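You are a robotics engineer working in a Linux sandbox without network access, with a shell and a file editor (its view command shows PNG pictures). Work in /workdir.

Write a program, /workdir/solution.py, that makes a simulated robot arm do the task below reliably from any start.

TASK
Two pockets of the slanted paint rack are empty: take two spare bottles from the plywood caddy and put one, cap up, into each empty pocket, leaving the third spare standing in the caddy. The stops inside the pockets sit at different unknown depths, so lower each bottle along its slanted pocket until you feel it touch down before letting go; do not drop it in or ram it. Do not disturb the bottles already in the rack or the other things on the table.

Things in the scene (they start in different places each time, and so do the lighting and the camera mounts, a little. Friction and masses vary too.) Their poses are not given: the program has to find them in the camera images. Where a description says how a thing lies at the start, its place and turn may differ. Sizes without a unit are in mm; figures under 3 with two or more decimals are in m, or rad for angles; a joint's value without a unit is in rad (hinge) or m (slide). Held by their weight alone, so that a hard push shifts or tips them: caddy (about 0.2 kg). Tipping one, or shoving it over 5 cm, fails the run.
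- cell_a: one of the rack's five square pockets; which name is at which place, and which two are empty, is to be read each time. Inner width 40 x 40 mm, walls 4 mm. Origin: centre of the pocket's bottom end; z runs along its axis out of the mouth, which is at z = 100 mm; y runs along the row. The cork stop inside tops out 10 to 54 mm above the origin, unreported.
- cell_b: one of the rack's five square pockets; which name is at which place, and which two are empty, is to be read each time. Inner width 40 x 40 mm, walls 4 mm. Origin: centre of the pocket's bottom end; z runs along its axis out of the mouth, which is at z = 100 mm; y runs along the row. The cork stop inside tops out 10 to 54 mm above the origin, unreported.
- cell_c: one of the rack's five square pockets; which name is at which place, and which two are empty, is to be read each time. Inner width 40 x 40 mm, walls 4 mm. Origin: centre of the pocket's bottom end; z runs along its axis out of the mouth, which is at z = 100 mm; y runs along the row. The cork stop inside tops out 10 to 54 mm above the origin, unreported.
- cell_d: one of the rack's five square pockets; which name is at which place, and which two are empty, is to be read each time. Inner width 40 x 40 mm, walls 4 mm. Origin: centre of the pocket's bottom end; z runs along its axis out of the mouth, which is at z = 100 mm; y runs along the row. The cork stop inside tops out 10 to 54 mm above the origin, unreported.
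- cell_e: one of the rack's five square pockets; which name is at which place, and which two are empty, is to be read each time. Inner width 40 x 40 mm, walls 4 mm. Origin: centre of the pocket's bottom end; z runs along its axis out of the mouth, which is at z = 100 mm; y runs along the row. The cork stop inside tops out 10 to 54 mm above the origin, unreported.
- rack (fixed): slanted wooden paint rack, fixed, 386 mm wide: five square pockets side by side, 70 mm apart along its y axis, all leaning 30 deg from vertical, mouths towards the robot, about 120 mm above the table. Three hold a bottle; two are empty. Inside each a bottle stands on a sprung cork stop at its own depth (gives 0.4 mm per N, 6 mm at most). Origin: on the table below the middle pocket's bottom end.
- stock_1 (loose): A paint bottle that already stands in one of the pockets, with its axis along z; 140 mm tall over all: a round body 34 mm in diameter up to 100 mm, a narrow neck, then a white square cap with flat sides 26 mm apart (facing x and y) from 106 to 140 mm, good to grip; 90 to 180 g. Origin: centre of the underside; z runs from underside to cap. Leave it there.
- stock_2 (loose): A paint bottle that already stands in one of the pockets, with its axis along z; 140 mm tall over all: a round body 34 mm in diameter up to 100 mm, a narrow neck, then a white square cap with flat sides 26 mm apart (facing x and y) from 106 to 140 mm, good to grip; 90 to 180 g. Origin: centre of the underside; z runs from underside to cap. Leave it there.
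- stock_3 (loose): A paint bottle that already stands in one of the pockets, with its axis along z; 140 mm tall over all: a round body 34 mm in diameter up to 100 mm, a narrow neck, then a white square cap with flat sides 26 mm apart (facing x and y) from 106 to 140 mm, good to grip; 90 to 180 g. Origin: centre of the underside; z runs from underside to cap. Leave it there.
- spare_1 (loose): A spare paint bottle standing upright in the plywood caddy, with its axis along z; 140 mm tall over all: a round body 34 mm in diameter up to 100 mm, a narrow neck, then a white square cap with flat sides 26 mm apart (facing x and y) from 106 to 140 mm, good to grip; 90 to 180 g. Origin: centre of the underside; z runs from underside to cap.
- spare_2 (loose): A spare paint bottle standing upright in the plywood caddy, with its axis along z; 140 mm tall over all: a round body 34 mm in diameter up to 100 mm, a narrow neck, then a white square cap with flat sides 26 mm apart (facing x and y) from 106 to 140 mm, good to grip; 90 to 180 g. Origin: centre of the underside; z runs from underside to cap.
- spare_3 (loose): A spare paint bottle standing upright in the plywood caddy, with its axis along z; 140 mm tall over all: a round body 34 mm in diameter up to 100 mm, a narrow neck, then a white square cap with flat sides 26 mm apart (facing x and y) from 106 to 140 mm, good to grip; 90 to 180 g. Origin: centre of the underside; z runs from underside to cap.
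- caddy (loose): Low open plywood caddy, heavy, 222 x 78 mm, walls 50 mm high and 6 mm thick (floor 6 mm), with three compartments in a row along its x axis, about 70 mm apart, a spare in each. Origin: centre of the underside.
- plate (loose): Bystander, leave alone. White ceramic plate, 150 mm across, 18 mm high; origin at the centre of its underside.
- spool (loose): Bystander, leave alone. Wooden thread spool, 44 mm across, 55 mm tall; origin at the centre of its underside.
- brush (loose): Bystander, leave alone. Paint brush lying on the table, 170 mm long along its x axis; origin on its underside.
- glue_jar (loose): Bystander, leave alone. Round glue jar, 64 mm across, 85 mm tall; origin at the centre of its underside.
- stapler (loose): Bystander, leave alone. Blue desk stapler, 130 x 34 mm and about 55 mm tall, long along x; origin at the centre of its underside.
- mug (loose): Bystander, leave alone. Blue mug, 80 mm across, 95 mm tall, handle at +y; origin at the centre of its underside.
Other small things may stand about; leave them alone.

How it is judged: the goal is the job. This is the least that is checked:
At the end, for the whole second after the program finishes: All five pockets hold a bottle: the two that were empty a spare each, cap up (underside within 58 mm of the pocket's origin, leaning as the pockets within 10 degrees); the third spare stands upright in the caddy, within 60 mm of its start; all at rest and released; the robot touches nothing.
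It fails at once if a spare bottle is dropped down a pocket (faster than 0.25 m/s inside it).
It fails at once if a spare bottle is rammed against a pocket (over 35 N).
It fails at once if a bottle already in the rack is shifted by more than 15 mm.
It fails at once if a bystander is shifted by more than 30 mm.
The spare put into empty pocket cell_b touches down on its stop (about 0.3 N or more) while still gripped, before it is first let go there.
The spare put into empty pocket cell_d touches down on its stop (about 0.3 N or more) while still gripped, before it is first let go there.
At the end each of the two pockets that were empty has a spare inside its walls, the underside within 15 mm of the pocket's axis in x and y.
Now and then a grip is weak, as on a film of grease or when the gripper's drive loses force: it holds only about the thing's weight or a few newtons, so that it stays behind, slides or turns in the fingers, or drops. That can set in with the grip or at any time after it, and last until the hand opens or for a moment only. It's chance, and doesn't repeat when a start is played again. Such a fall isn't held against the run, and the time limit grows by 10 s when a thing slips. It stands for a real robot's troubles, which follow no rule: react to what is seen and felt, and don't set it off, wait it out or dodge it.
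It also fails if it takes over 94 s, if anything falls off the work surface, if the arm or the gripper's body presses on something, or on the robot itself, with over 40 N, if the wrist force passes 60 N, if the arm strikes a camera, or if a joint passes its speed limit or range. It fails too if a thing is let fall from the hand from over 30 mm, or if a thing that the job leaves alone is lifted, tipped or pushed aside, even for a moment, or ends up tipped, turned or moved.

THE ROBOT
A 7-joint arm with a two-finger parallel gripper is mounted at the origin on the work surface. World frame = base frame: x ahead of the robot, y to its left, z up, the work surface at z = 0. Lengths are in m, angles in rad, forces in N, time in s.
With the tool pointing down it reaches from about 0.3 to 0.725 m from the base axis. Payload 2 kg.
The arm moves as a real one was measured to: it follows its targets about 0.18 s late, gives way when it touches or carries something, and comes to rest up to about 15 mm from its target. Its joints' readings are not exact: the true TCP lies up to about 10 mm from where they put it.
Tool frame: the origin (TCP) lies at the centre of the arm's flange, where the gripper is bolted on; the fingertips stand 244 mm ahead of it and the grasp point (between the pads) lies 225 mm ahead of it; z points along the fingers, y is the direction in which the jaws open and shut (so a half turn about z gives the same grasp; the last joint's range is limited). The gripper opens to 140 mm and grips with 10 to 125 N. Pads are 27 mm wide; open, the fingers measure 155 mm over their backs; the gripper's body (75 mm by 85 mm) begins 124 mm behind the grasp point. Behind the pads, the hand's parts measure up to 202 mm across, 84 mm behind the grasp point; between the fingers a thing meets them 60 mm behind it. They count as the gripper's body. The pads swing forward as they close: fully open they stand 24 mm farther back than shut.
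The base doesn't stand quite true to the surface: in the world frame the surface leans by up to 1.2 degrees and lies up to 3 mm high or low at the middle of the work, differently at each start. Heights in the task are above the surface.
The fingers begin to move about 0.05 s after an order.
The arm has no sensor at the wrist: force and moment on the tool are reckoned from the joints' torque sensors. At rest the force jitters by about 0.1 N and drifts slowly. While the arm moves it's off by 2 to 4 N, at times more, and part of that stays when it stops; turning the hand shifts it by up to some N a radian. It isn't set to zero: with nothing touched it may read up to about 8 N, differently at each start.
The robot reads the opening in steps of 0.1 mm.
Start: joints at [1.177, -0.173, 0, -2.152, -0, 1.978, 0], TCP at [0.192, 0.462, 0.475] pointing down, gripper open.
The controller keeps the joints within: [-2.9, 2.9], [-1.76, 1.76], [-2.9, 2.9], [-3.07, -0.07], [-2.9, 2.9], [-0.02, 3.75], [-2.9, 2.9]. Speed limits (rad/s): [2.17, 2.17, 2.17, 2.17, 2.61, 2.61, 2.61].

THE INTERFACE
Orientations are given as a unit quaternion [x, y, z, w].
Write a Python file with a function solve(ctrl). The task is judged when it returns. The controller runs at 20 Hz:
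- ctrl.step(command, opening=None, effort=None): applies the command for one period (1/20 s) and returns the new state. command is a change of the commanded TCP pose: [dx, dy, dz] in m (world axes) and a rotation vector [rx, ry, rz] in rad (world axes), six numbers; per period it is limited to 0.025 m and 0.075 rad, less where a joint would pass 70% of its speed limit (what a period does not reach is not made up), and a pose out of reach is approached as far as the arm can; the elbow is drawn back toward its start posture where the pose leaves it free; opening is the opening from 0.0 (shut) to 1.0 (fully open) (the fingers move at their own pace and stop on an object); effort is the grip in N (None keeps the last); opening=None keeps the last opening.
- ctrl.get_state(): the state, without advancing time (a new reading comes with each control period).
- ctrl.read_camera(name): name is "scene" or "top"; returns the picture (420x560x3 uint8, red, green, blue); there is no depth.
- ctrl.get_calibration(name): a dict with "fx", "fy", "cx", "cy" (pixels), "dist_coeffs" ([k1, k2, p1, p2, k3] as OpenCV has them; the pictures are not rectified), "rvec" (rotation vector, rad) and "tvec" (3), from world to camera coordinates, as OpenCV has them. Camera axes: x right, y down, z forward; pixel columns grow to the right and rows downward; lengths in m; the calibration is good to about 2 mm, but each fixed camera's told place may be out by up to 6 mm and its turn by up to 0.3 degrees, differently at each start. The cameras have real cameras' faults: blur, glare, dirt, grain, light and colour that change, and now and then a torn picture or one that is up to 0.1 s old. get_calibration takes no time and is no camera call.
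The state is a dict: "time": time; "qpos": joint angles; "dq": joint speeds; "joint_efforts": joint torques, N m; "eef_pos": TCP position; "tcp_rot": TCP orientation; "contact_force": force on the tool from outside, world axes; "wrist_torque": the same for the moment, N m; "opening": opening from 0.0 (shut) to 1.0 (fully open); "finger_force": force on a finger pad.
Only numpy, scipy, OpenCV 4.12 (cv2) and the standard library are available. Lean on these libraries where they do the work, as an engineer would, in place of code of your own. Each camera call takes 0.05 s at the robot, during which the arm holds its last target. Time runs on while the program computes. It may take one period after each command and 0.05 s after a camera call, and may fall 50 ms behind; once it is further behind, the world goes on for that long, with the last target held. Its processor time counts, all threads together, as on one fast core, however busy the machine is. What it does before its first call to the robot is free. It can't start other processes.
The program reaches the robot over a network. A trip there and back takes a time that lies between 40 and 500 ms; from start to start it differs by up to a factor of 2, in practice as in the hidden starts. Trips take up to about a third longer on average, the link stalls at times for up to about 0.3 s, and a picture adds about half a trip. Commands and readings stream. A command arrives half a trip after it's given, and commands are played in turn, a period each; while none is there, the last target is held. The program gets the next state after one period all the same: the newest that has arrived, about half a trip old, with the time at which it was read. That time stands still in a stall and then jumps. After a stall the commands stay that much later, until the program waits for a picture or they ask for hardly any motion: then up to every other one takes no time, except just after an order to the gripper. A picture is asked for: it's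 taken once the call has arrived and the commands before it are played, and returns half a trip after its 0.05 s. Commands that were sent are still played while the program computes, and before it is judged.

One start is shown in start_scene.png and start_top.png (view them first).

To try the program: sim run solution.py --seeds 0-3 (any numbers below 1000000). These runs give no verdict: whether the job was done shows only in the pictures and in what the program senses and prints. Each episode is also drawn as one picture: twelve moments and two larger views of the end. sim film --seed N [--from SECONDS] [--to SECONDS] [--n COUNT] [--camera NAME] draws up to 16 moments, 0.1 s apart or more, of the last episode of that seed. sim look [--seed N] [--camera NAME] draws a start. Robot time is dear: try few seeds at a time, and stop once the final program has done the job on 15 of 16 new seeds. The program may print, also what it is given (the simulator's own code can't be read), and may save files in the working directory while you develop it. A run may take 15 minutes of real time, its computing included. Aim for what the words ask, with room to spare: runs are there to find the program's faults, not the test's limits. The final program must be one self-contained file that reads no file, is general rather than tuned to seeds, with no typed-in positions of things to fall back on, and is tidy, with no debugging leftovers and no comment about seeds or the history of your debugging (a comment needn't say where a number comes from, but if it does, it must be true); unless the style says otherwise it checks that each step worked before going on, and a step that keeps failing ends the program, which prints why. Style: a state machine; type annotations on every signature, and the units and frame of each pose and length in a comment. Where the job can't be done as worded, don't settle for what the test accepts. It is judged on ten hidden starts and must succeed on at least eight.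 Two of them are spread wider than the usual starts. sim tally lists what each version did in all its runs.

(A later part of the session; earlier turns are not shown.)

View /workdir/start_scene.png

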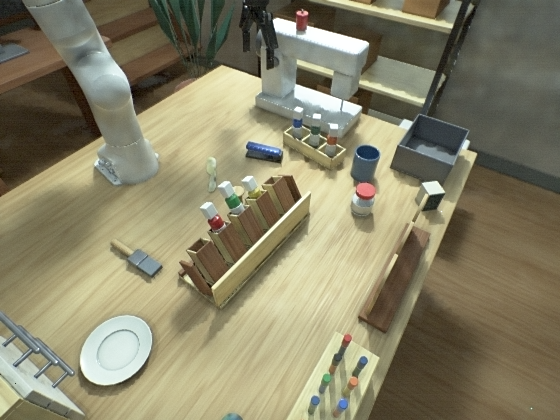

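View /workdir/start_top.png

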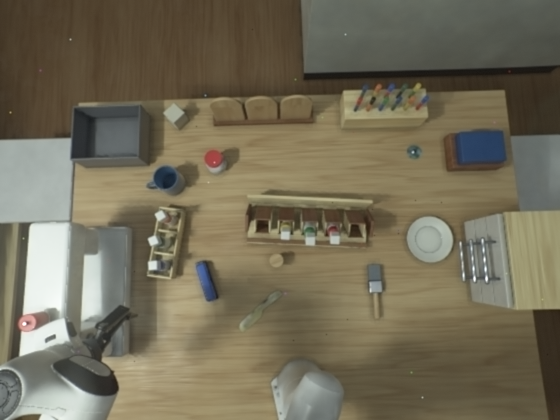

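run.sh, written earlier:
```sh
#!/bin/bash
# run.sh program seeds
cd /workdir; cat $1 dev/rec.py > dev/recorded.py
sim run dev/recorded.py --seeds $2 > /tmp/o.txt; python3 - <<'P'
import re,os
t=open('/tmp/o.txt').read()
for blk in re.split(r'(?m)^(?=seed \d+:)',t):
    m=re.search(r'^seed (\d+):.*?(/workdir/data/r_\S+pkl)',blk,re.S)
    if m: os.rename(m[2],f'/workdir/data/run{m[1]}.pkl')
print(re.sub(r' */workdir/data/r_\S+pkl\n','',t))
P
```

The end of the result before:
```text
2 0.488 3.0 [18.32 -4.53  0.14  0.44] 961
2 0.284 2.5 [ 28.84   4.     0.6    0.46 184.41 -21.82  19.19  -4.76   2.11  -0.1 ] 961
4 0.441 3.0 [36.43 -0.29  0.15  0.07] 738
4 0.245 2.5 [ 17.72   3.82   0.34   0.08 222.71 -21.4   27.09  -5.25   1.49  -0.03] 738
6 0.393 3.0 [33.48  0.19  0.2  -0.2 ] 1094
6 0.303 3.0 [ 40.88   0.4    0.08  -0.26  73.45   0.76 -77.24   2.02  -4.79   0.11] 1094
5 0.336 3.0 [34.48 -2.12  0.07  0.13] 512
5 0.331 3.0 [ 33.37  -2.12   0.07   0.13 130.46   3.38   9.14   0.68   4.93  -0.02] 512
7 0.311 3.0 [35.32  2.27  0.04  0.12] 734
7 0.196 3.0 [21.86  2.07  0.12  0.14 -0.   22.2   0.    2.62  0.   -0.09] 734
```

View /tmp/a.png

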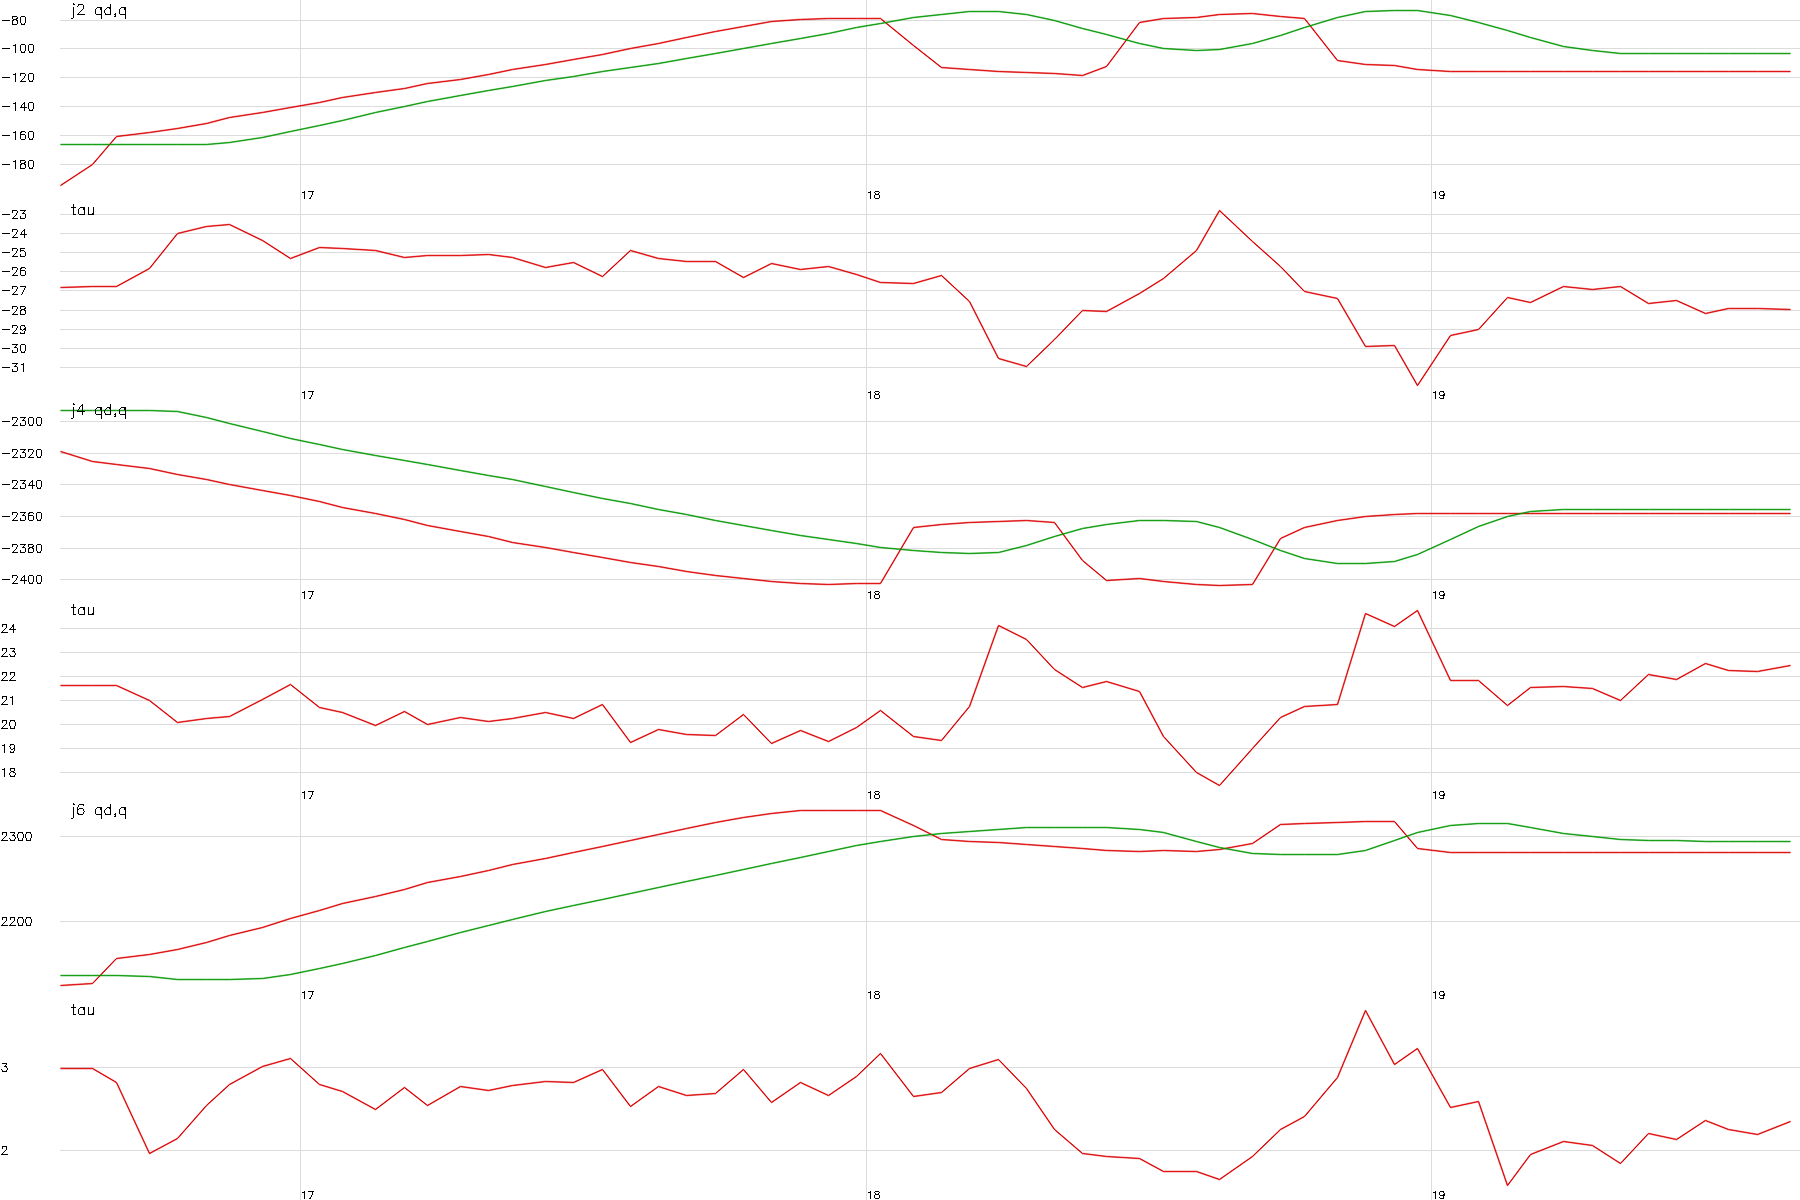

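```bash
cd /workdir; cat > dev/id5.py <<'E'
import sys;sys.path.insert(0,'/workdir/dev')
from ident import *
np.set_printoptions(suppress=True,linewidth=170)
Q0=np.array([1.177,-.173,0,-2.152,0,1.978,0])
def targets(L,al,w=np.ones(7)):
    x=Q0.copy();T=fk(x)[0];pc=T[:3,3].copy();Rc=T[:3,:3];o=[]
    for l in L:
        pc=pc+l[0][:3];Rc=cv2.Rodrigues(l[0][3:])[0]@Rc
        for it in range(3):
            T,J=fk(x);P=np.linalg.pinv(J);x=x+P@np.r_[pc-T[:3,3],Ro.from_matrix(Rc@T[:3,:3].T).as_rotvec()]+(it==0)*al*(np.eye(7)-P@J)@(w*(Q0-x))
        o.append(x)
    return np.array(o)
if __name__=='__main__':
    L=pickle.load(open('data/id3.pkl','rb'))['log'][:700];q=np.array([l[3]['qpos'] for l in L]);P=[]
    for al,w in((.02,np.ones(7)),(.02,np.eye(7)[2]),(.05,np.eye(7)[2]),(.03,np.array([0,1,1,1,1,1,0])),(.03,np.array([0,0,1,0,1,0,0]))):
        x=targets(L,al,w);print(al,w,(x[:-5]-q[5:]).std(0).round(3));P.append(x[:,2])
    plot('/tmp/a.png',np.arange(len(q))*.05,[('q3',np.c_[np.array(P[:3]).T,q[:,2],np.array(P[3:]).T])],H=600)
E
python3 dev/id5.py
```

View /tmp/a.png

```text
0.02 [1. 1. 1. 1. 1. 1. 1.] [0.352 0.098 0.356 0.029 0.329 0.056 0.237]
0.02 [0. 0. 1. 0. 0. 0. 0.] [0.082 0.028 0.083 0.021 0.077 0.021 0.06 ]
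0.05 [0. 0. 1. 0. 0. 0. 0.] [0.021 0.022 0.019 0.021 0.022 0.021 0.034]
0.03 [0 1 1 1 1 1 0] [0.014 0.023 0.014 0.021 0.021 0.021 0.033]
0.03 [0 0 1 0 1 0 0] [0.016 0.023 0.016 0.021 0.023 0.021 0.034]
```

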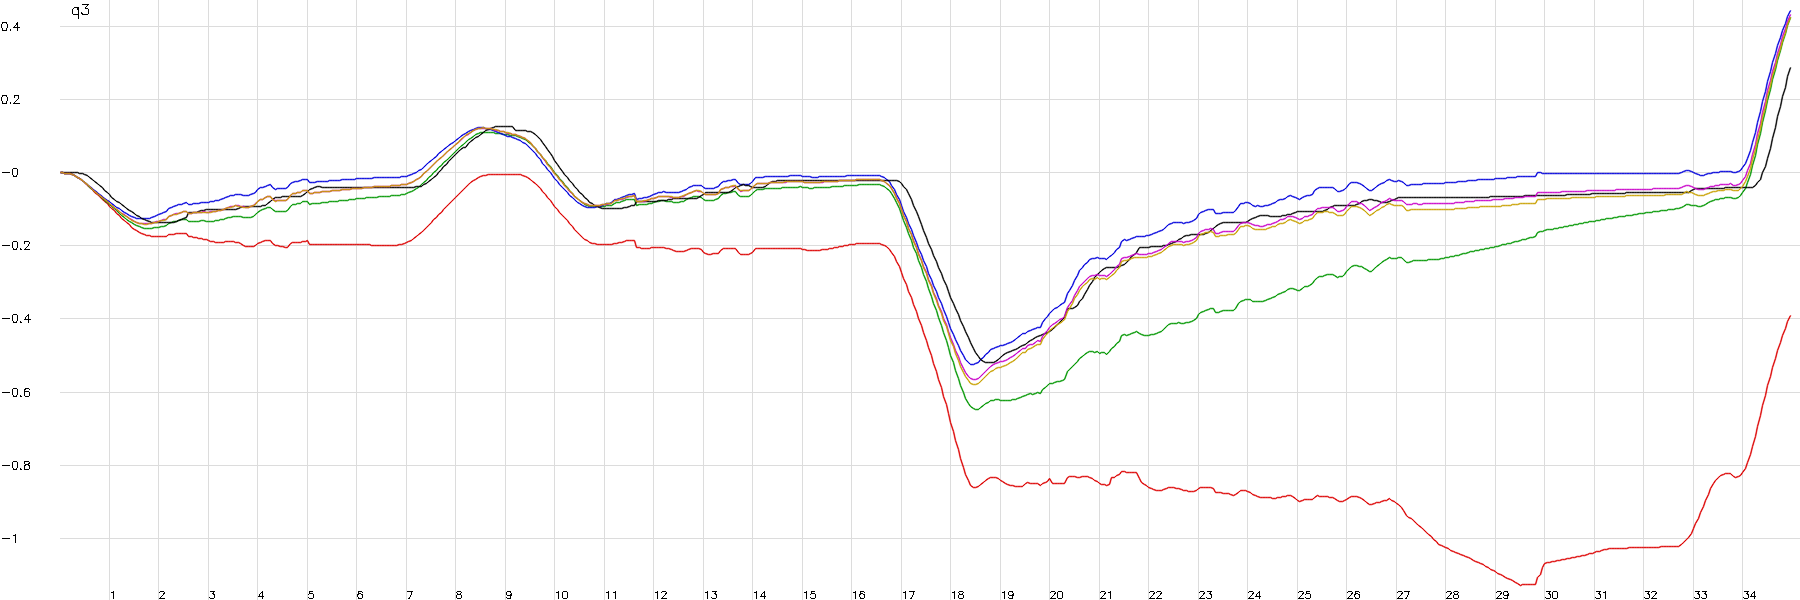

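```bash
cd /workdir; cat > dev/id6.py <<'E'
import sys;sys.path.insert(0,'/workdir/dev')
from id5 import *
from scipy.optimize import least_squares
MS=[4.97,.647,3.23,3.59,1.23,1.67,.735,1.3];CM=[(.004,.002,-.048),(-.003,-.029,.003),(.028,.039,-.067),(-.053,.104,.027),(-.012,.041,-.038),(.06,-.014,-.011),(.011,-.004,-.045),(0,0,.06)];IN=[.01,.015,.025,.025,.022,.004,.008,.004]
def mass(q):
    T=np.eye(4);Ts=[]
    for (a,d,al),th in zip(DH,q):
        c,s=np.cos(th),np.sin(th);ca,sa=1-abs(al),al
        T=T@np.array([[c,-s,0,a],[s*ca,c*ca,-sa,-sa*d],[s*sa,c*sa,ca,ca*d],[0,0,0,1]]);Ts.append(T)
    Z=np.array([T[:3,2] for T in Ts]);O=np.array([T[:3,3] for T in Ts]);M=np.zeros((7,7))
    for i,(m,c,I) in enumerate(zip(MS,CM,IN)):
        k=min(i,6);p=Ts[k][:3,:3]@c+O[k];mk=(np.arange(7)<=k)[:,None];Jv=np.cross(Z,p-O)*mk;Jw=Z*mk;M+=m*Jv@Jv.T+I*Jw@Jw.T
    return M
def advance(q,v,fr,qd,K,D,Minv,f,bias,dt):
    # implicit damping folded into Minv
    v=v+dt*np.einsum('...ij,...j->...i',Minv,np.einsum('...ij,...j->...i',K,qd-q)-np.einsum('...ij,...j->...i',D,v)+bias+fr)
    for it in range(2):
        for j in range(7):
            new=np.clip(fr[...,j]-v[...,j]/(dt*Minv[...,j,j]),-f[...,j],f[...,j]);v=v+dt*Minv[...,j]*(new-fr[...,j])[...,None];fr[...,j]=new
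    return q+dt*v,v
def mats(P,J,M,dt):
    Gv=np.swapaxes(J[...,:3,:],-1,-2)@J[...,:3,:];Gw=np.swapaxes(J[...,3:,:],-1,-2)@J[...,3:,:];x=lambda k:P[...,k,None,None]
    K=P[...,:7,None]*np.eye(7)+x(7)*Gv+x(8)*Gw;D=P[...,9:16,None]*np.eye(7)+x(16)*Gv+x(17)*Gw
    return K,D,np.linalg.inv(M+x(18)*np.eye(7)+dt*D)
if __name__=='__main__':
  segs=[]
  for s in range(4):
    d=pickle.load(open(f'data/id{s}.pkl','rb'));L=d['log'];g=lambda k:np.array([l[3][k] for l in L]);t=g('time');q=g('qpos');dq=g('dq');F=g('contact_force');op=g('opening')
    qd=targets(L,.03,np.array([0,1,1,1,1,1,0]));starts=sorted({p[1] for p in d['pics']})
    for a in starts:
        b=a+3
        while b<len(t)-1 and b-a<80 and b not in starts and t[b]-t[b-1]<.11 and t[b]>t[b-2] and (b-a<5 or np.linalg.norm(F[b]-F[a+3])<5) and op[b]>op[a]-.01: b+=1
        if b-a>28 and not(s==1 and t[a]>44):
            ix=np.minimum(np.arange(a,a+80),b-1);X=qd[np.r_[[a-1]*6,ix]].copy();J=np.array([fk(x)[1] for x in q[ix]])
            nv=np.linalg.svd(J[len(J)//3])[2][-1];off=np.mean((qd[a:b-5]-q[a+5:b])@nv)
            segs.append(dict(s=s,q=q[ix],qd=X,J=J,M=np.array([mass(x) for x in q[ix]]),w=(np.arange(80)<b-a)*1.,hold=float(op[a]<.25),nv=nv,ph=np.median(t[a:b]-.05*np.arange(b-a))-t[ix]+.05*(ix-a),dq=dq[ix]))
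  A={k:np.array([x[k] for x in segs]) for k in segs[0]};N=len(segs);print(N)
  P0=np.r_[40,30,50,25,35,25,10,400,15,4,6,5,5,3,2,1,37,2,.1,.8,.8,.8,.8,.7,.4,.4]
  def sim(Z):
    P=(P0*np.exp(Z[:,:26]))[:,None];dl=2.5+Z[:,26:30][:,A['s']];B=Z[:,30:58].reshape(-1,4,7)[:,A['s']];f=P[...,19:26]*np.exp(Z[:,58:62][:,A['s'],None]);no=Z[:,62:62+N,None]*.01*A['nv']
    q=np.tile(A['q'][:,0],(len(Z),1,1));v=np.tile(A['dq'][:,0],(len(Z),1,1));fr=0*q;out=[];n=np.arange(N)
    for k in range(80):
        out.append(q-v*A['ph'][:,k,None]-A['q'][:,k]);K,D,Mi=mats(P,A['J'][:,k],A['M'][:,k],.0125);bias=B-1.3*A['hold'][:,None]*A['J'][:,k,2]
        for i in range(4):
            u=np.clip(6+k+(i+.5)/4-dl,0,84.99);i0=u.astype(int);w=(u-i0)[...,None];qd=A['qd'][n,i0]*(1-w)+A['qd'][n,i0+1]*w+no
            q,v=advance(q,v,fr,qd,K,D,Mi,f,bias,.0125)
    return np.stack(out,2)*A['w'][...,None]
  def res(Z):
    E=sim(Z);C=np.einsum('nkij,pnkj->pnki',A['J'],E);C[...,3:]*=.35
    return np.c_[np.concatenate([C*1e3,E*100],-1)[:,:,::2].reshape(len(Z),-1),Z*2]
  def jac(z): R=res(np.vstack([z,z+.01*np.eye(len(z))]));return ((R[1:]-R[0])/.01).T
  z=np.zeros(62+N);rep=lambda z:print((np.sqrt((np.einsum('nkij,nkj->nki',A['J'],sim(z[None])[0])**2).sum((0,1))/A['w'].sum())*1e3).round(2));rep(z)
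  z=least_squares(lambda z:res(z[None])[0],z,jac,loss='soft_l1',max_nfev=30).x;rep(z)
  P=P0*np.exp(z[:26]);print('Kq',P[:7].round(1),'Kx',P[7:9].round(1),'\nDq',P[9:16].round(1),'Dx',P[16:18].round(1),'arm',P[18],'\nf',P[19:].round(2),'dl',2.5+z[26:30],'\nbias',z[30:58].reshape(4,7).round(2),np.exp(z[58:62]),z[62:].round(1))
  pickle.dump(P,open('/tmp/P.pkl','wb'))
E
time OMP_NUM_THREADS=2 python3 dev/id6.py
```

```text
20
[ 2.52  1.4   2.05  5.6  12.17  8.23]
[0.53 0.76 1.01 3.09 5.25 2.03]
Kq [20.9 33.  30.3 10.4 16.3 27.8  5.9] Kx [314.9   9.7] 
Dq [4.6 8.6 4.7 3.1 1.7 2.8 1.3] Dx [37.8  1.4] arm 0.09102014826931465 
f [0.47 0.9  0.45 0.95 0.6  0.55 0.34] dl [2.18794277 2.59004131 2.37155746 2.31230245] 
bias [[-0.06  0.57 -0.19  0.21 -0.04 -0.31  0.09]
 [-0.44  0.6   0.6   0.16  0.19 -0.23  0.07]
 [-0.11  0.54  0.1   0.21 -0.05 -0.21  0.09]
 [-0.2   0.74  0.17  0.08  0.09 -0.39  0.06]] [0.92591737 0.94961381 0.89016526 0.98264982] [-2.5  2.4  4.8  3.3  0.2  0.5  6.8  5.3 -3.  -1.  -3.8 -0.4  7.5 -1.1  1.2  0.1  5.6  4.   2.3  6. ]

real	0m12.035s
user	0m16.982s
sys	0m0.188s
```

```bash
cd /workdir/dev; cat > tune2.py <<'E'
import sys;sys.path.insert(0,'/workdir')
from id6 import *
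import solution as S
from scipy.optimize import differential_evolution
PF=pickle.load(open('/tmp/P.pkl','rb'))
N=96;r=np.random.default_rng(0);T=80;t=np.arange(T)*.05;GR=np.arange(N)%3==0
def ik(P,q):
    for i in range(40):
        A,J=fk(q);Pi=np.linalg.pinv(J);e=np.r_[P.pos-A[:3,3],S.turn_between(A[:3,:3],P.rot)];q=q+Pi@e*min(1,.3/(np.abs(Pi@e).max()+1e-9))
        if np.abs(e).max()<1e-7:break
    return q,J
QR=np.zeros((T,N,7));JT=np.zeros((N,6,7));JJ=JT.copy();NS=np.zeros((N,7));M=np.zeros((N,7,7))
for n in range(N):
    if GR[n]: F=S.pose(r.uniform(.32,.55),r.uniform(.17,.36),.13,r.uniform(-.8,.8));q=np.array([.6,0,-.05,-2.2,0,2.2,.6]);h=np.interp(t,[0,.1,1.3],[.06,.06,0]);held=S.Pose(S.FLIP,np.array([0,0,.225]));yaw=0
    else: F=S.pose(r.uniform(.53,.66),r.uniform(-.18,.07),0,r.uniform(-.2,.2))@S.POCKETS[r.integers(5)];q=np.array([0,-.6,-.15,-2.6,0,2.5,1.3]);h=np.interp(t,[0,.1,.8,5.3],[.14,.14,.116,.116-4.5*.018]);held=S.Pose(S.FLIP,np.array([0,0,.353]));yaw=-np.pi/2
    o=r.normal(0,.004,2);w=r.normal(0,.02,2)
    for k in range(T):
        u=np.interp(t[k],[0,.1,.6],[1,1,0]);P=F@S.pose(*o*u,h[k])@S.Pose(S.turn([*w*u,0]),np.zeros(3))@S.pose(yaw=yaw)@held.inverse();q,J=ik(P,q);QR[k,n]=q
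        if k==30:
            lev=P.rot@held.pos;Jt=J.copy();Jt[:3]+=np.cross(J[3:].T,lev).T;JT[n]=np.vstack([F.rot.T@Jt[:3],F.rot.T@Jt[3:]]);JJ[n]=J;NS[n]=np.linalg.svd(J)[2][-1]*r.normal(0,.3);M[n]=mass(q)
PI=np.linalg.pinv(JT);mv=lambda A,x:np.einsum('nij,nj->ni',A,x)
PP=PF*np.exp(r.normal(0,.12,(N,26)));f=PP[:,19:]*r.uniform(.8,1.1,(N,1));K,D,Mi=mats(PP,JJ,M,.025)
Kn=mats(np.tile(PF,(N,1)),JJ,M,.025)[0];Ci=np.linalg.inv(Kn);B0=np.array([0,.6,0,.16,0,-.28,0]);bias=B0+r.normal(0,1,(N,7))*[.15,.2,.15,.1,.08,.08,.05]-(~GR)[:,None]*1.3*JJ[:,2]
DL=r.choice([2,2,3,3,3,4,5],N);Z0=mv(np.linalg.inv(K),r.uniform(-1,1,(N,7))*f-bias);nerr=r.uniform(.5,1.5,(N,1))
def run(p,full=False):
    kp,ki,kpr,kir,ff,fb,soft,vs,nn,al,f13=p
    Fr=PF[19:]*[f13,1,f13,1,1,1,1];q=QR[0].copy();v=np.zeros((N,7));fr=0*v;trim=np.zeros((N,6));lead=np.zeros((N,7));U=[QR[0]+Z0]*6;out=[]
    KP=np.repeat([kp,kpr],3);KI=np.repeat([ki,kir],3);L=np.repeat([.012,.03],3)
    for k in range(T):
        due=QR[max(k-6,0)];e=mv(JT,due-q);e[:,2]*=GR*(t[k]>1.5);e=e.clip(-L,L);trim+=KI*.05*e
        w=fb*mv(PI,e)+vs*(QR[k]-due)+nn*nerr*NS*np.exp(-t[k]/3)*.1
        lead+=al*(ff*Fr*np.clip(w/soft,-1,1)-lead)
        U.append(QR[k]+mv(PI,trim+KP*e+mv(JT,mv(Ci,lead-B0))));qd=np.array(U[-6:])[5-DL,np.arange(N)]+NS*(1-np.exp(-t[k]/3))
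        for i in range(2): q,v=advance(q,v,fr,qd,K,D,Mi,f,bias,.025)
        out.append(mv(JT,q-QR[max(k-6,0)]))
    O=np.array(out)*1e3;E=abs(O[(t>1.7)&(t<2.4)][:,~GR,:2]).max(2);I=abs(O[t>2.4][:,~GR,:2]).max(2);G=np.linalg.norm(O[(t>1.9)&(t<3)][:,GR,:3],axis=2)
    if full: return [np.percentile(x,[50,80,95,100]).round(1) for x in(E,I,G,abs(O[t>1.6,:,3:5]))]
    rms=lambda x:np.sqrt((x**2).mean())
    return rms(E)+.3*rms(I)+.4*rms(G)+.01*rms(O[t>1.6,:,3:5])
if __name__=='__main__':
    print('PI',run((.3,1.6,.3,1.6,0,0,1,0,0,1,1),True))
    B=[(0,1),(0,4),(0,1.5),(0,4),(0,1.3),(0,1),(.001,.02),(0,3),(0,3),(.2,1),(0,1.2)]
    for name,ch in(('all',{}),('no null',{8:(0,0)}),('no relay',{4:(0,0)}),('no fb',{5:(0,0)})):
        R=differential_evolution(run,[ch.get(i,x) for i,x in enumerate(B)],popsize=6,maxiter=35,workers=4,updating='deferred',polish=False,seed=1)
        print(name,R.x.round(4),round(R.fun,2),run(R.x,True),flush=True)
E
OMP_NUM_THREADS=1 python3 tune2.py
```

```text
PI [array([1.3, 2.5, 4.4, 5.5]), array([0.5, 1.9, 3.3, 5.9]), array([1.4, 2.1, 2.6, 4.5]), array([ 0.7,  2.1,  4.8, 14.1])]
all [0.2594 1.7128 0.1951 1.8314 0.8003 0.6385 0.0016 0.5449 0.6225 0.9059 0.8798] 1.43 [array([0.5, 0.9, 1.7, 3.1]), array([0.5, 0.8, 1.4, 2.4]), array([0.7, 1.2, 1.9, 3.3]), array([ 0.6,  1.4,  2.8, 10. ])]
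no null [0.3032 2.3236 0.0725 1.52   0.7133 0.7184 0.0145 1.1817 0.     0.9693 0.7635] 1.85 [array([0.8, 1.3, 1.9, 3.4]), array([0.6, 1. , 1.8, 4.3]), array([1.2, 1.6, 2.2, 2.7]), array([ 0.9,  2.4,  4.8, 12.4])]
no relay [0.3986 1.9928 0.0175 1.0606 0.     0.4088 0.0012 0.21   2.5659 0.6276 0.0496] 2.4 [array([0.9, 1.9, 2.9, 4.2]), array([0.5, 1.5, 2.5, 4.1]), array([1.1, 1.8, 2.5, 4.5]), array([ 1.4,  3.6,  7.2, 16.8])]
no fb [0.5104 2.1587 0.0816 1.2197 0.5961 0.     0.0082 1.6563 2.1477 0.9973 1.028 ] 1.93 [array([0.7, 1.3, 2.1, 3.3]), array([0.6, 1.1, 1.8, 4.4]), array([1.3, 1.7, 2.1, 2.9]), array([ 1.2,  3.3,  5.8, 12.7])]
```

```bash
cd /workdir; cat > dev/ed.py <<'E'
s=open('/workdir/solution.py').read()
def between(a,b,new):
    global s
    i=s.index(a);j=s.index(b,i);s=s[:i]+new+s[j:]
def rep(a,b):
    global s
    assert s.count(a)==1,(s.count(a),a);s=s.replace(a,b)
def save(): open('/workdir/solution.py','w').write(s)
E
cat > /tmp/e.py <<'E'
from ed import *
between('LINKS = [','def twist','')
between('    Friction leaves each','    def __init__','''    Joint friction leaves the arm several mm short of its target. Where that matters, a PI
    loop on the readings, gentle enough for the link's delay, keeps one point on its path.
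    """

    GAIN_P = np.repeat([0.35, 0.1], 3)
    GAIN_I = np.repeat([1.9, 1.2], 3)  # 1/s
    ERROR_LIMIT = np.repeat([0.012, 0.030], 3)  # m, rad
    TRIM_LIMIT = np.repeat([0.030, 0.070], 3)  # m, rad

''')
rep("        self.lead = np.zeros(7)  # rad, against the joints' friction\n","")
between('        tool, joints, error =','        if point is not None and self.stale','''        push = np.zeros(6)
        if point is None:
            self.trim *= 0.9
        else:
            due, tool = self.recent[0], self.tool
            error = np.r_[keep @ (due.apply(point) - tool.apply(point)), twist(tool, due)[3:]]
            error = np.clip(error, -self.ERROR_LIMIT, self.ERROR_LIMIT)
            push, drift = self.GAIN_P * error, self.GAIN_I * PERIOD * error
            for change in (push, drift):  # turn about the point, not about the flange
                change[:3] -= np.cross(change[3:], tool.rot @ point)
            self.trim = np.clip(self.trim + drift, -self.TRIM_LIMIT, self.TRIM_LIMIT)
        self.goal = goal
        self.recent.append(goal)
        self.send(displaced(goal, self.trim + push))
''')
rep('''    def path(self''','''    def start_here(self) -> None:
        """Make the present pose the goal, without changing the command."""
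        self.goal = self.tool
        self.recent.extend([self.goal] * LAG_STEPS)
        self.trim = twist(self.goal, self.sent)

    def path(self''')
rep('''        arm.goal = tool
        arm.recent.extend([tool] * LAG_STEPS)
''','''        arm.start_here()
''')
rep("        rest = arm.force(8)\n        way","        arm.start_here()\n        rest = arm.force(8)\n        way")
rep("arm.goal.shifted(0.015 * axis)], 0.008)","arm.goal.shifted(0.025 * axis)], 0.012)")
# label contrast
rep('''        self.picture = picture.astype(np.float32)
        level = cv2.transform(np.log(self.picture + 0.25 * self.picture.mean() + 1), self.COLOUR_GAIN)
''','''        level = np.log(picture.astype(np.float32) + float(0.25 * picture.mean() + 1))
        self.paleness = cv2.GaussianBlur(level.min(axis=2), (0, 0), 0.7)
        level = cv2.transform(level, self.COLOUR_GAIN)
''')
rep('''

# --------------------------------------------------------------------------- fitting''','''
    def stripes(self, bottle: Pose, heights: Sequence[float], shifts: Array) -> Array:
        """Evidence, up to 1, for white and paint by turns on a bottle (world) at some shifts.

        heights (m, bottle frame) name spots that should be white, painted, white and so on.
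        """
        eye = bottle.inverse().apply(self.camera.centre)
        spots = bottle.apply(BODY_RADIUS * unit(eye * (1, 1, 0)) + np.outer(heights, EZ))
        where = self.camera.project(spots[:, None] + shifts).astype(np.float32)
        pale = cv2.remap(self.paleness, where, None, cv2.INTER_LINEAR)
        return np.clip((pale[0::2].min(0) - pale[1::2].max(0)) / 0.25, -1.0, 1.0)


# --------------------------------------------------------------------------- fitting''')
between('def search(','def sweep_table','''def search(views: Sequence[View], model: Model, guesses: Iterable[Pose], shifts: Array,
           stripes: Sequence[float] = ()) -> Sighting:
    """The best of some poses (world), each tried at every shift (m, world).

    If a bottle's stripes (see View.stripes) are given, they count as well as the edges.
    """
    found = []
    for guess in guesses:
        scores = np.mean([view.match_shifted(place(guess, view.wire(model, guess)), shifts)
                          for view in views], axis=0)
        if stripes:
            scores += 0.1 * np.mean([view.stripes(guess, stripes, shifts) for view in views], axis=0)
        found.append(Sighting(guess.shifted(shifts[scores.argmax()]), scores.max()))
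    return best_of(found)


''')
rep('''    return refine(views, spare_wire, guess.frame, [0.002] * 3 + [0, 0, 0.1])
''','''    spare = refine(views, spare_wire, guess.frame, [0.002] * 3 + [0, 0, 0.1])
    return with_stripes(views[:1], spare, UPPER_STRIPES)
''')
rep('''def find_rack(''','''def with_stripes(views: Sequence[View], bottle: Sighting, heights: Sequence[float]) -> Sighting:
    """A bottle's sighting, its score raised or lowered by how well its stripes show."""
    stripes = np.mean([view.stripes(bottle.frame, heights, np.zeros((1, 3))) for view in views])
    return Sighting(bottle.frame, bottle.score + 0.1 * stripes)


def find_rack(''')
between('def find_held','# --------------------------------------------------------------------------- the arm','''def find_held(views: Sequence[View], guess: Pose) -> Sighting:
    """The held bottle's pose (world) near a guess; it may have slid or turned in the fingers."""
    shifts = grid(around(0.020, 0.0025), around(0.020, 0.0025), np.arange(-0.035, 0.026, 0.0025))
    for reach in (0.0, 0.3):  # rad of tilt; the wide search only if the narrow one fails
        guesses = [nudge(guess, np.zeros(3), tilt, GRIP_HEIGHT)
                   for tilt in grid(around(reach, 0.1), around(reach, 0.1), [0.0])]
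        found = search(views, held_wire, guesses, shifts @ guess.rot.T, BODY_STRIPES)
        for _ in range(2):
            found = refine(views, held_wire, found.frame, [0.0015] * 3 + [0.03, 0.03, 0], 0.04)
        found = with_stripes(views, found, BODY_STRIPES)
        if found.score > HELD_SEEN:
            break
    return found


''')
rep("find_held(views, tool @ self.held, tool.rot[:, 1])","find_held(views, tool @ self.held)")
rep("bottle.score < 2 * SEEN","bottle.score < HELD_SEEN")
rep("s.score > 1.4 * SEEN","s.score > SPARE_SEEN")
rep("fingers.score > 2.5 * SEEN","fingers.score > FINGERS_SEEN")
rep("SEEN = 0.12  # least score of a thing that is really there\n","""SEEN = 0.13  # least scores of things that are really there
SPARE_SEEN = 0.23
HELD_SEEN = 0.33
FINGERS_SEEN = 0.35
BODY_STRIPES = (0.040, 0.013, 0.056, 0.083)  # m, bottle frame: label, paint, label, paint
UPPER_STRIPES = (0.061, 0.085, 0.123)  # m, bottle frame: label, paint, cap
""")
rep('''        if abs(arm.gap - 2 * CAP_HALF) > 0.004:
''','''        if arm.state["finger_force"] < 0.5 * GRIP_FORCE and not self.dropped():
            arm.move_fingers(PICK_OPENING, 0.10)
            return State.GRIP
        if abs(arm.gap - 2 * CAP_HALF) > 0.004:
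''')
save()
E
PYTHONPATH=dev python3 /tmp/e.py; cat > dev/off2.py <<'E'
import sys,pickle,time,numpy as np
sys.path.insert(0,'/workdir');import solution as S
from scipy.spatial.transform import Rotation
np.set_printoptions(suppress=True)
for s in sys.argv[1:]:
    d=pickle.load(open(f'/workdir/data/{s}.pkl','rb'));P=d['pics'];C={n:S.Camera(n,d['cal'][n]) for n in d['cal']}
    V=[S.View(C[p[0]],p[3]) for p in P[:2]];rack=S.find_rack(V).frame;cad=S.find_caddy(V,rack).frame
    for i in range(len(P)-1):
        if P[i+1][0]!='top':continue
        st=P[i+1][2];V=[S.View(C[p[0]],p[3]) for p in P[i:i+2]];T=S.Pose(Rotation.from_quat(st['tcp_rot']).as_matrix(),st['eef_pos']);t=time.process_time()
        if st['opening']<.25:
            b=S.find_held(V,T@S.Pose(S.FLIP,np.array([0,0,.353])));H=T.inverse()@b.frame
            print(s,round(st['time'],1),'held',round(b.score,2),[v.stripes(b.frame,S.BODY_STRIPES,np.zeros((1,3))).round(2)[0] for v in V],(H.pos*1e3).round(1),np.degrees(H.rot[:2,2]).round(1),round(time.process_time()-t,2))
        else: print(s,round(st['time'],1),'spares',np.round([S.find_spare(V,cad,x).score for x in S.COMPARTMENTS],2))
E
OMP_NUM_THREADS=1 python3 dev/off2.py id0 id1 id2 id3; python3 dev/off.py | grep spares | cut -d, -f2
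```

```text
id0 0.8 spares [0.39 0.36 0.41]
id0 15.4 held 0.54 [np.float32(1.0), np.float32(1.0)] [  2.9  18.9 363.2] [ -1.5 -10.3] 0.04
id0 18.1 held 0.46 [np.float32(1.0), np.float32(1.0)] [  4.3  16.  363. ] [-1.1 -9.1] 0.06
id0 20.1 held 0.52 [np.float32(1.0), np.float32(1.0)] [  3.8  17.2 362.3] [-2.  -8.6] 0.05
id0 45.9 spares [0.03 0.37 0.42]
id0 59.4 held 0.37 [np.float32(1.0), np.float32(0.38)] [ -5.9   1.3 340.7] [-1.4  1.3] 0.03
id0 74.1 spares [ 0.   -0.02  0.43]
id1 0.7 spares [0.41 0.35 0.3 ]
id1 15.0 held 0.34 [np.float32(1.0), np.float32(0.34)] [  4.4  -3.4 354.5] [-0.2  0.4] 0.03
id1 17.9 held 0.44 [np.float32(1.0), np.float32(1.0)] [ 11.8  16.9 358.8] [ -2.  -13.8] 0.36
id1 19.9 held 0.44 [np.float32(1.0), np.float32(1.0)] [ 11.5  16.7 359. ] [ -2.4 -13.3] 0.06
id1 46.2 held 0.39 [np.float32(1.0), np.float32(-0.15)] [ -9.   30.8 339.5] [ -1.1 -21.1] 0.35
id1 49.6 held 0.34 [np.float32(1.0), np.float32(-0.18)] [  4.1  11.8 339.3] [ -4.2 -17.1] 0.06
id1 52.9 held 0.45 [np.float32(1.0), np.float32(1.0)] [-12.5  35.3 349.4] [ -6.6 -13.6] 0.05
id1 56.2 held 0.49 [np.float32(1.0), np.float32(1.0)] [ -8.1  37.5 348.5] [ -7.2 -13.2] 0.04
id1 59.5 held 0.46 [np.float32(1.0), np.float32(1.0)] [ -8.1  40.4 346.2] [ -6.8 -15.7] 0.04
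id1 62.7 held 0.44 [np.float32(1.0), np.float32(1.0)] [ -8.   41.6 345.3] [ -6.8 -15.5] 0.05
id2 0.8 spares [0.44 0.42 0.39]
id2 15.6 held 0.56 [np.float32(1.0), np.float32(1.0)] [-26.1   5.5 360.2] [ 2.3 -3.5] 0.04
id2 18.9 held 0.56 [np.float32(1.0), np.float32(1.0)] [-25.5   5.6 361.5] [ 1.8 -1.9] 0.05
id2 43.7 spares [0.06 0.44 0.39]
id2 56.7 held 0.56 [np.float32(1.0), np.float32(1.0)] [ -8.7  10.8 363.1] [-0.7 -6.6] 0.04
id2 59.0 held 0.48 [np.float32(1.0), np.float32(0.42)] [ -8.2   2.8 363.5] [-0.5 -1.9] 0.04
id2 72.9 spares [ 0.07 -0.04  0.39]
id3 0.8 spares [0.45 0.41 0.4 ]
id3 13.0 spares [0.43 0.41 0.4 ]
id3 26.1 held 0.58 [np.float32(1.0), np.float32(1.0)] [ -7.9  10.  364.4] [-1.3 -6.4] 0.04
id3 28.6 held 0.51 [np.float32(1.0), np.float32(1.0)] [ -7.5   9.  365.2] [-1.3 -6.1] 0.04
id3 54.2 held 0.46 [np.float32(1.0), np.float32(0.85)] [ -6.9  25.5 364.5] [-1.5 -7.2] 0.04
id3 57.0 held 0.47 [np.float32(1.0), np.float32(1.0)] [ -4.   25.9 363.6] [-2.3 -8.1] 0.06
id3 72.7 spares [0.12 0.01 0.39]
 spares in the caddy [0.39 0.35 0.42]
 spares in the caddy [0.41 0.35 0.3 ]
 spares in the caddy [0.45 0.42 0.39]
 spares in the caddy [0.45 0.41 0.41]
 spares in the caddy [0.42 0.42 0.39]
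 spares in the caddy [0.42 0.42 0.42]
 spares in the caddy [0.47 0.44 0.41]
 spares in the caddy [0.41 0.39 0.42]
 spares in the caddy [0.47 0.43 0.42]
 spares in the caddy [0.33 0.38 0.34]
 spares in the caddy [0.4  0.35 0.34]
 spares in the caddy [0.37 0.39 0.43]
 spares in the caddy [0.43 0.42 0.41]
 spares in the caddy [0.4  0.41 0.41]
 spares in the caddy [0.49 0.44 0.44]
 spares in the caddy [0.48 0.41 0.38]
```

```bash
cd /workdir; cat > /tmp/e.py <<'E'
from ed import *
rep('''           stripes: Sequence[float] = ()) -> Sighting:
    """The best of some poses (world), each tried at every shift (m, world).
''','''           stripes: Sequence[float] = ()) -> list[Sighting]:
    """For each of some poses (world), the best of the shifts (m, world); best first.
''')
rep('''scores.max()))
    return best_of(found)''','''scores.max()))
    return ranked(found)''')
rep("    return sorted(found, key=lambda sighting: -sighting.score)","    return ranked(found)")
rep('''def best_of(sightings: Iterable[Sighting]) -> Sighting:
    return max(sightings, key=lambda sighting: sighting.score)
''','''def ranked(sightings: Iterable[Sighting]) -> list[Sighting]:
    return sorted(sightings, key=lambda sighting: -sighting.score)


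def best_of(sightings: Iterable[Sighting]) -> Sighting:
    return ranked(sightings)[0]
''')
rep("shifts @ pocket.rot.T).score","shifts @ pocket.rot.T)[0].score")
rep("shifts @ caddy.rot.T)","shifts @ caddy.rot.T)[0]")
between("    for reach in (0.0, 0.3)","\n\n# ------","""    guesses = [nudge(guess, np.zeros(3), tilt, GRIP_HEIGHT)
               for tilt in grid(around(0.3, 0.1), around(0.2, 0.1), [0.0])]

    def polish(found: Sighting) -> Sighting:
        found = refine(views, held_wire, found.frame, [0.0015] * 3 + [0.03, 0.03, 0], 0.04)
        return with_stripes(views, found, BODY_STRIPES)

    rough = search(views, held_wire, guesses, shifts @ guess.rot.T, BODY_STRIPES)
    return polish(best_of(polish(found) for found in rough[:5]))
""")
save()
E
PYTHONPATH=dev python3 /tmp/e.py; OMP_NUM_THREADS=1 python3 dev/off2.py id0 id1 id2 id3 | grep held;  dev/run.sh solution.py 0-3
```

```text
id0 15.4 held 0.54 [np.float32(1.0), np.float32(1.0)] [  3.   19.1 363.2] [ -1.5 -10.4] 0.33
id0 18.1 held 0.46 [np.float32(1.0), np.float32(1.0)] [  4.3  16.  363. ] [-1.  -9.1] 0.3
id0 20.1 held 0.52 [np.float32(1.0), np.float32(1.0)] [  3.9  17.2 362.3] [-2.1 -8.7] 0.32
id0 59.4 held 0.37 [np.float32(1.0), np.float32(0.37)] [ -5.8   1.2 340.5] [-1.3  1.1] 0.31
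id1 15.0 held 0.51 [np.float32(1.0), np.float32(1.0)] [  9.6  12.1 356.7] [ -3.3 -12.6] 0.33
id1 17.9 held 0.44 [np.float32(1.0), np.float32(1.0)] [ 11.7  16.9 358.6] [ -2.2 -13.4] 0.32
id1 19.9 held 0.44 [np.float32(1.0), np.float32(1.0)] [ 11.5  16.8 358.9] [ -2.4 -13.3] 0.31
id1 46.2 held 0.39 [np.float32(1.0), np.float32(-0.15)] [ -9.   30.8 339.5] [ -1.1 -21.1] 0.31
id1 49.6 held 0.53 [np.float32(1.0), np.float32(1.0)] [-20.3  44.3 352.8] [ -6.  -14.5] 0.35
id1 52.9 held 0.45 [np.float32(1.0), np.float32(1.0)] [-12.4  35.4 349.4] [ -6.7 -13.6] 0.35
id1 56.2 held 0.49 [np.float32(1.0), np.float32(1.0)] [ -8.2  37.8 348.5] [ -7.2 -13.3] 0.35
id1 59.5 held 0.46 [np.float32(1.0), np.float32(1.0)] [ -8.1  40.2 346.3] [ -6.7 -15.5] 0.36
id1 62.7 held 0.44 [np.float32(1.0), np.float32(1.0)] [ -7.7  41.3 345.5] [ -7.1 -15.2] 0.34
id2 15.6 held 0.56 [np.float32(1.0), np.float32(1.0)] [-26.1   5.5 360.3] [ 2.3 -3.5] 0.33
id2 18.9 held 0.56 [np.float32(1.0), np.float32(1.0)] [-25.6   5.7 360.5] [ 2.7 -3.6] 0.31
id2 56.7 held 0.56 [np.float32(1.0), np.float32(1.0)] [ -8.6  10.7 363.1] [-0.7 -6.4] 0.3
id2 59.0 held 0.53 [np.float32(1.0), np.float32(1.0)] [-10.3  11.5 363.2] [ 0.8 -8.3] 0.29
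id3 26.1 held 0.58 [np.float32(1.0), np.float32(1.0)] [ -7.9  10.  364.4] [-1.3 -6.4] 0.34
id3 28.6 held 0.51 [np.float32(1.0), np.float32(1.0)] [ -7.6   8.9 365.2] [-1.2 -5.9] 0.34
id3 54.2 held 0.46 [np.float32(1.0), np.float32(0.85)] [ -6.9  25.5 364.5] [-1.5 -7.2] 0.34
id3 57.0 held 0.48 [np.float32(1.0), np.float32(1.0)] [ -3.9  25.8 363.7] [-2.5 -8. ] 0.34
seed 0: ran (59.72 s, 3.42 s of it while the program computed)
  peaks (forces smoothed over 0.04 s; joint_speed as a share of its limit): {'wrist_N': 9.27, 'joint_speed': 0.52}
  printed:
      2.1 s  rack at [ 0.535 -0.01   0.01 ] (score 0.23), caddy at [0.511 0.369 0.014] (score 0.26)
      2.3 s  caps in the pockets [0.02 0.29 0.28 0.03 0.24], spares in the caddy [0.39 0.36 0.41]
      5.5 s  fingers seen [-3.5 -2.   9. ] mm off (score 0.52)
      7.3 s  miss [ 0.3 -0.2 -1.2 -1.1 -0.7  1.8]
      8.2 s  gripped 23.8 mm with 69 N
     15.4 s  underside seen at [ -1.1  12.6 151.8] mm in the pocket's frame, [-1.4 13.4 10.9] mm from expected (score 0.49)
     15.4 s  tilt [-3.4  0.2] held [ 13.4  -1.6 342.1]
     18.4 s  underside seen at [  0.6  -1.4 123.4] mm in the pocket's frame, [ 2.6 -2.3 -0.3] mm from expected (score 0.51)
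     18.4 s  tilt [-2.3 -2.5] held [ 11.1   1.  342.6]
     25.6 s  stopped at [ 1.   2.3 25.7] mm, pressing 9.8 N [-1.2  2.1  9.8] [[2.0, -0.1], [1.9, -0.3], [1.8, -0.6]]
     27.6 s  eased to [ 1.   2.4 28.1] mm, pressing 2.7 N
     34.4 s  fingers seen [-3.5 -2.   9. ] mm off (score 0.55)
     36.4 s  miss [-0.  -0.  -1.5  1.3  0.6  7.5]
     37.3 s  gripped 23.8 mm with 69 N
     43.9 s  underside seen at [ -4.7  -2.5 150.7] mm in the pocket's frame, [-4.  -3.8 10.6] mm from expected (score 0.37)
     43.9 s  tilt [-1.9 -0.2] held [  3.8   4.3 342.5]
     48.9 s  stopped at [ 1.4  0.9 51.3] mm, pressing 10.1 N [-2.4  1.7  9.7] [[-0.2, -0.1], [-0.1, -0.1], [0.0, -0.1]]
     50.6 s  eased to [ 1.6  0.4 53.4] mm, pressing 3.3 N
     58.4 s  caps in the pockets [0.29 0.28 0.29 0.2  0.24], spares in the caddy [-0.   -0.02  0.42]
     58.4 s  done: five pockets filled, one spare left in the caddy
seed 1: ran (60.25 s, 3.89 s of it while the program computed)
  peaks (forces smoothed over 0.04 s; joint_speed as a share of its limit): {'wrist_N': 14.72, 'joint_speed': 0.62}
  printed:
      2.0 s  rack at [ 0.615 -0.148 -0.012] (score 0.23), caddy at [ 0.411  0.358 -0.013] (score 0.25)
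      2.1 s  caps in the pockets [ 0.28  0.26 -0.01  0.28  0.01], spares in the caddy [0.41 0.35 0.3 ]
      4.9 s  fingers seen [-4.6 -2.  -3.2] mm off (score 0.50)
      6.8 s  miss [-0.1  0.  -1.2  0.1  0.5  1.6]
      7.6 s  gripped 24.8 mm with 69 N
     14.8 s  underside seen at [ -3.8  17.1 139.9] mm in the pocket's frame, [-2.4 16.9 -0.8] mm from expected (score 0.50)
     14.8 s  tilt [-0.9 -4.4] held [ 16.9  -2.5 353.8]
     17.9 s  underside seen at [  2.9  -1.6 125.4] mm in the pocket's frame, [ 3.3 -0.9 -0.7] mm from expected (score 0.51)
     17.9 s  tilt [ 0.6 -6.2] held [ 16.    0.9 354.3]
     23.8 s  stopped at [-1.9  1.4 32.3] mm, pressing 7.7 N [-1.3  1.6  7.7] [[0.8, 0.1], [0.9, -0.1], [0.9, -0.2]]
     25.4 s  eased to [-1.6  0.8 33. ] mm, pressing 4.7 N
     31.2 s  fingers seen [-4.3 -1.6 -2.8] mm off (score 0.51)
     33.0 s  miss [-0.3  0.  -0.7  1.9  0.3  1. ]
     33.8 s  gripped 24.7 mm with 69 N
     40.6 s  underside seen at [-23.4  11.5 140.4] mm in the pocket's frame, [-22.3  11.7   0.9] mm from expected (score 0.48)
     40.6 s  tilt [ 2.1 -3.7] held [-11.6  22.4 352.5]
     43.6 s  underside seen at [ -3.1  -0.8 125.1] mm in the pocket's frame, [-0.7 -2.1  0. ] mm from expected (score 0.49)
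     43.6 s  tilt [ 0.4 -2.1] held [ -9.5  23.  352.5]
     50.5 s  stopped at [ 0.9  6.  17. ] mm, pressing 16.0 N [-2.6  2.7 15.6] [[1.0, 0.1], [1.2, 0.2]]
     51.5 s  eased to [ 1.1  4.4 17.8] mm, pressing 1.9 N
     58.9 s  caps in the pockets [0.29 0.28 0.3  0.28 0.29], spares in the caddy [0.07 0.11 0.3 ]
     58.9 s  done: five pockets filled, one spare left in the caddy
seed 2: ran (71.5 s, 3.38 s of it while the program computed)
  peaks (forces smoothed over 0.04 s; joint_speed as a share of its limit): {'wrist_N': 10.11, 'joint_speed': 0.43}
  printed:
      2.1 s  rack at [ 0.517 -0.119  0.005] (score 0.28), caddy at [0.485 0.168 0.004] (score 0.31)
      2.3 s  caps in the pockets [0.   0.27 0.36 0.08 0.33], spares in the caddy [0.44 0.42 0.39]
      5.9 s  fingers seen [-1.2 -0.1  4.5] mm off (score 0.61)
      7.7 s  miss [-0.1  0.3 -0.6  5.2  2.1  7.2]
      8.6 s  gripped 23.7 mm with 69 N
     15.6 s  underside seen at [  5.8   7.3 146.4] mm in the pocket's frame, [4.  8.4 5. ] mm from expected (score 0.56)
     15.6 s  tilt [1.2 0.5] held [ -8.4  -3.9 348. ]
     22.6 s  stopped at [-0.8  1.3 27. ] mm, pressing 9.1 N [-2.8 -1.1  8.7] [[-0.6, -0.4], [-0.8, -0.6]]
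     24.1 s  eased to [ 4.3  1.3 30. ] mm, pressing 3.5 N
     30.5 s  fingers seen [-1.6 -0.4  4.5] mm off (score 0.61)
     33.0 s  miss [-0.   0.1  1.4 -0.6  0.4 -6.7]
     33.8 s  gripped 25.4 mm with 21 N
     36.9 s  miss [ -0.2  -0.1   1.2   2.  -11.5  -7.4]
     37.6 s  gripped 39.2 mm with 0 N
     40.7 s  miss [ -0.8  -0.2   0.3   3.4 -11.8   2.2]
     41.5 s  gripped 25.2 mm with 28 N
     44.7 s  miss [  0.    0.2  -1.4   4.4 -10.8   0.9]
     45.5 s  gripped 23.7 mm with 69 N
     52.3 s  underside seen at [ -3.8  13.6 146.6] mm in the pocket's frame, [-3.1 13.1  6.6] mm from expected (score 0.52)
     52.3 s  tilt [-3.5  1.3] held [ 13.1  -3.3 346.5]
     55.2 s  underside seen at [  0.5  -2.3 124. ] mm in the pocket's frame, [ 2.8 -2.4 -0.1] mm from expected (score 0.53)
     55.2 s  tilt [-2.3 -1. ] held [ 10.7  -0.5 346.8]
     62.5 s  stopped at [ 2.3 -1.5 45.8] mm, pressing 8.9 N [-1.9  0.1  8.7] [[-0.3, 2.5], [-0.8, 2.6], [-1.1, 2.6], [-1.1, 2.6], [-1.1, 2.6], [-1.0, 2.7], [-1.0, 2.7], [-0.9, 2.7], [-0.9, 2.8], [-0.8, 2.8], [-0.8, 2.8]]
     64.1 s  eased to [ 2.4 -2.2 48.1] mm, pressing 3.8 N
     70.1 s  caps in the pockets [0.33 0.27 0.36 0.34 0.32], spares in the caddy [ 0.07 -0.04  0.39]
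     70.1 s  done: five pockets filled, one spare left in the caddy
seed 3: ran (55.32 s, 2.88 s of it while the program computed)
  peaks (forces smoothed over 0.04 s; joint_speed as a share of its limit): {'wrist_N': 8.51, 'joint_speed': 0.46}
  printed:
      2.1 s  rack at [ 0.648 -0.097  0.003] (score 0.31), caddy at [ 0.43   0.316 -0.006] (score 0.26)
      2.2 s  caps in the pockets [0.32 0.33 0.01 0.37 0.05], spares in the caddy [0.45 0.41 0.4 ]
      5.4 s  fingers seen [-6.  -5.5 -2.3] mm off (score 0.59)
      7.2 s  miss [-0.5  0.7 -0.4  4.3  3.   0.7]
      8.0 s  gripped 23.3 mm with 69 N
     15.0 s  underside seen at [ -0.8   3.6 139.6] mm in the pocket's frame, [-0.3  3.2 -0.9] mm from expected (score 0.59)
     15.0 s  tilt [-1.5  2.3] held [ -3.2   0.3 353.9]
     21.2 s  stopped at [ 0.  -0.5 38.4] mm, pressing 9.7 N [-3.4 -0.1  9.6] [[-0.1, 0.2], [-0.2, 0.2]]
     22.9 s  eased to [ 3.2  0.4 40.1] mm, pressing 4.1 N
     28.7 s  fingers seen [-5.6 -5.2 -2.3] mm off (score 0.54)
     30.8 s  miss [-0.2 -0.  -0.6 -0.1 -0.2 -3.5]
     31.6 s  gripped 23.7 mm with 69 N
     38.1 s  underside seen at [ -8.3  -4.3 141.5] mm in the pocket's frame, [-7.1 -3.1  2. ] mm from expected (score 0.55)
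     38.1 s  tilt [-3.3  1.6] held [  3.1   7.2 351.1]
     44.8 s  stopped at [ 0.3  0.7 45. ] mm, pressing 8.5 N [-2.8  1.3  8.4] [[0.4, 0.1], [0.2, 0.4]]
     46.5 s  eased to [ 2.1  1.5 46.8] mm, pressing 3.4 N
     54.0 s  caps in the pockets [0.3  0.32 0.38 0.37 0.33], spares in the caddy [0.22 0.07 0.41]
     54.0 s  done: five pockets filled, one spare left in the caddy
seed 0 drawn, picture: /workdir/pics/film_30_0.png
seed 1 drawn, picture: /workdir/pics/film_30_1.png
seed 2 drawn, picture: /workdir/pics/film_30_2.png
seed 3 drawn, picture: /workdir/pics/film_30_3.png
4 run
```

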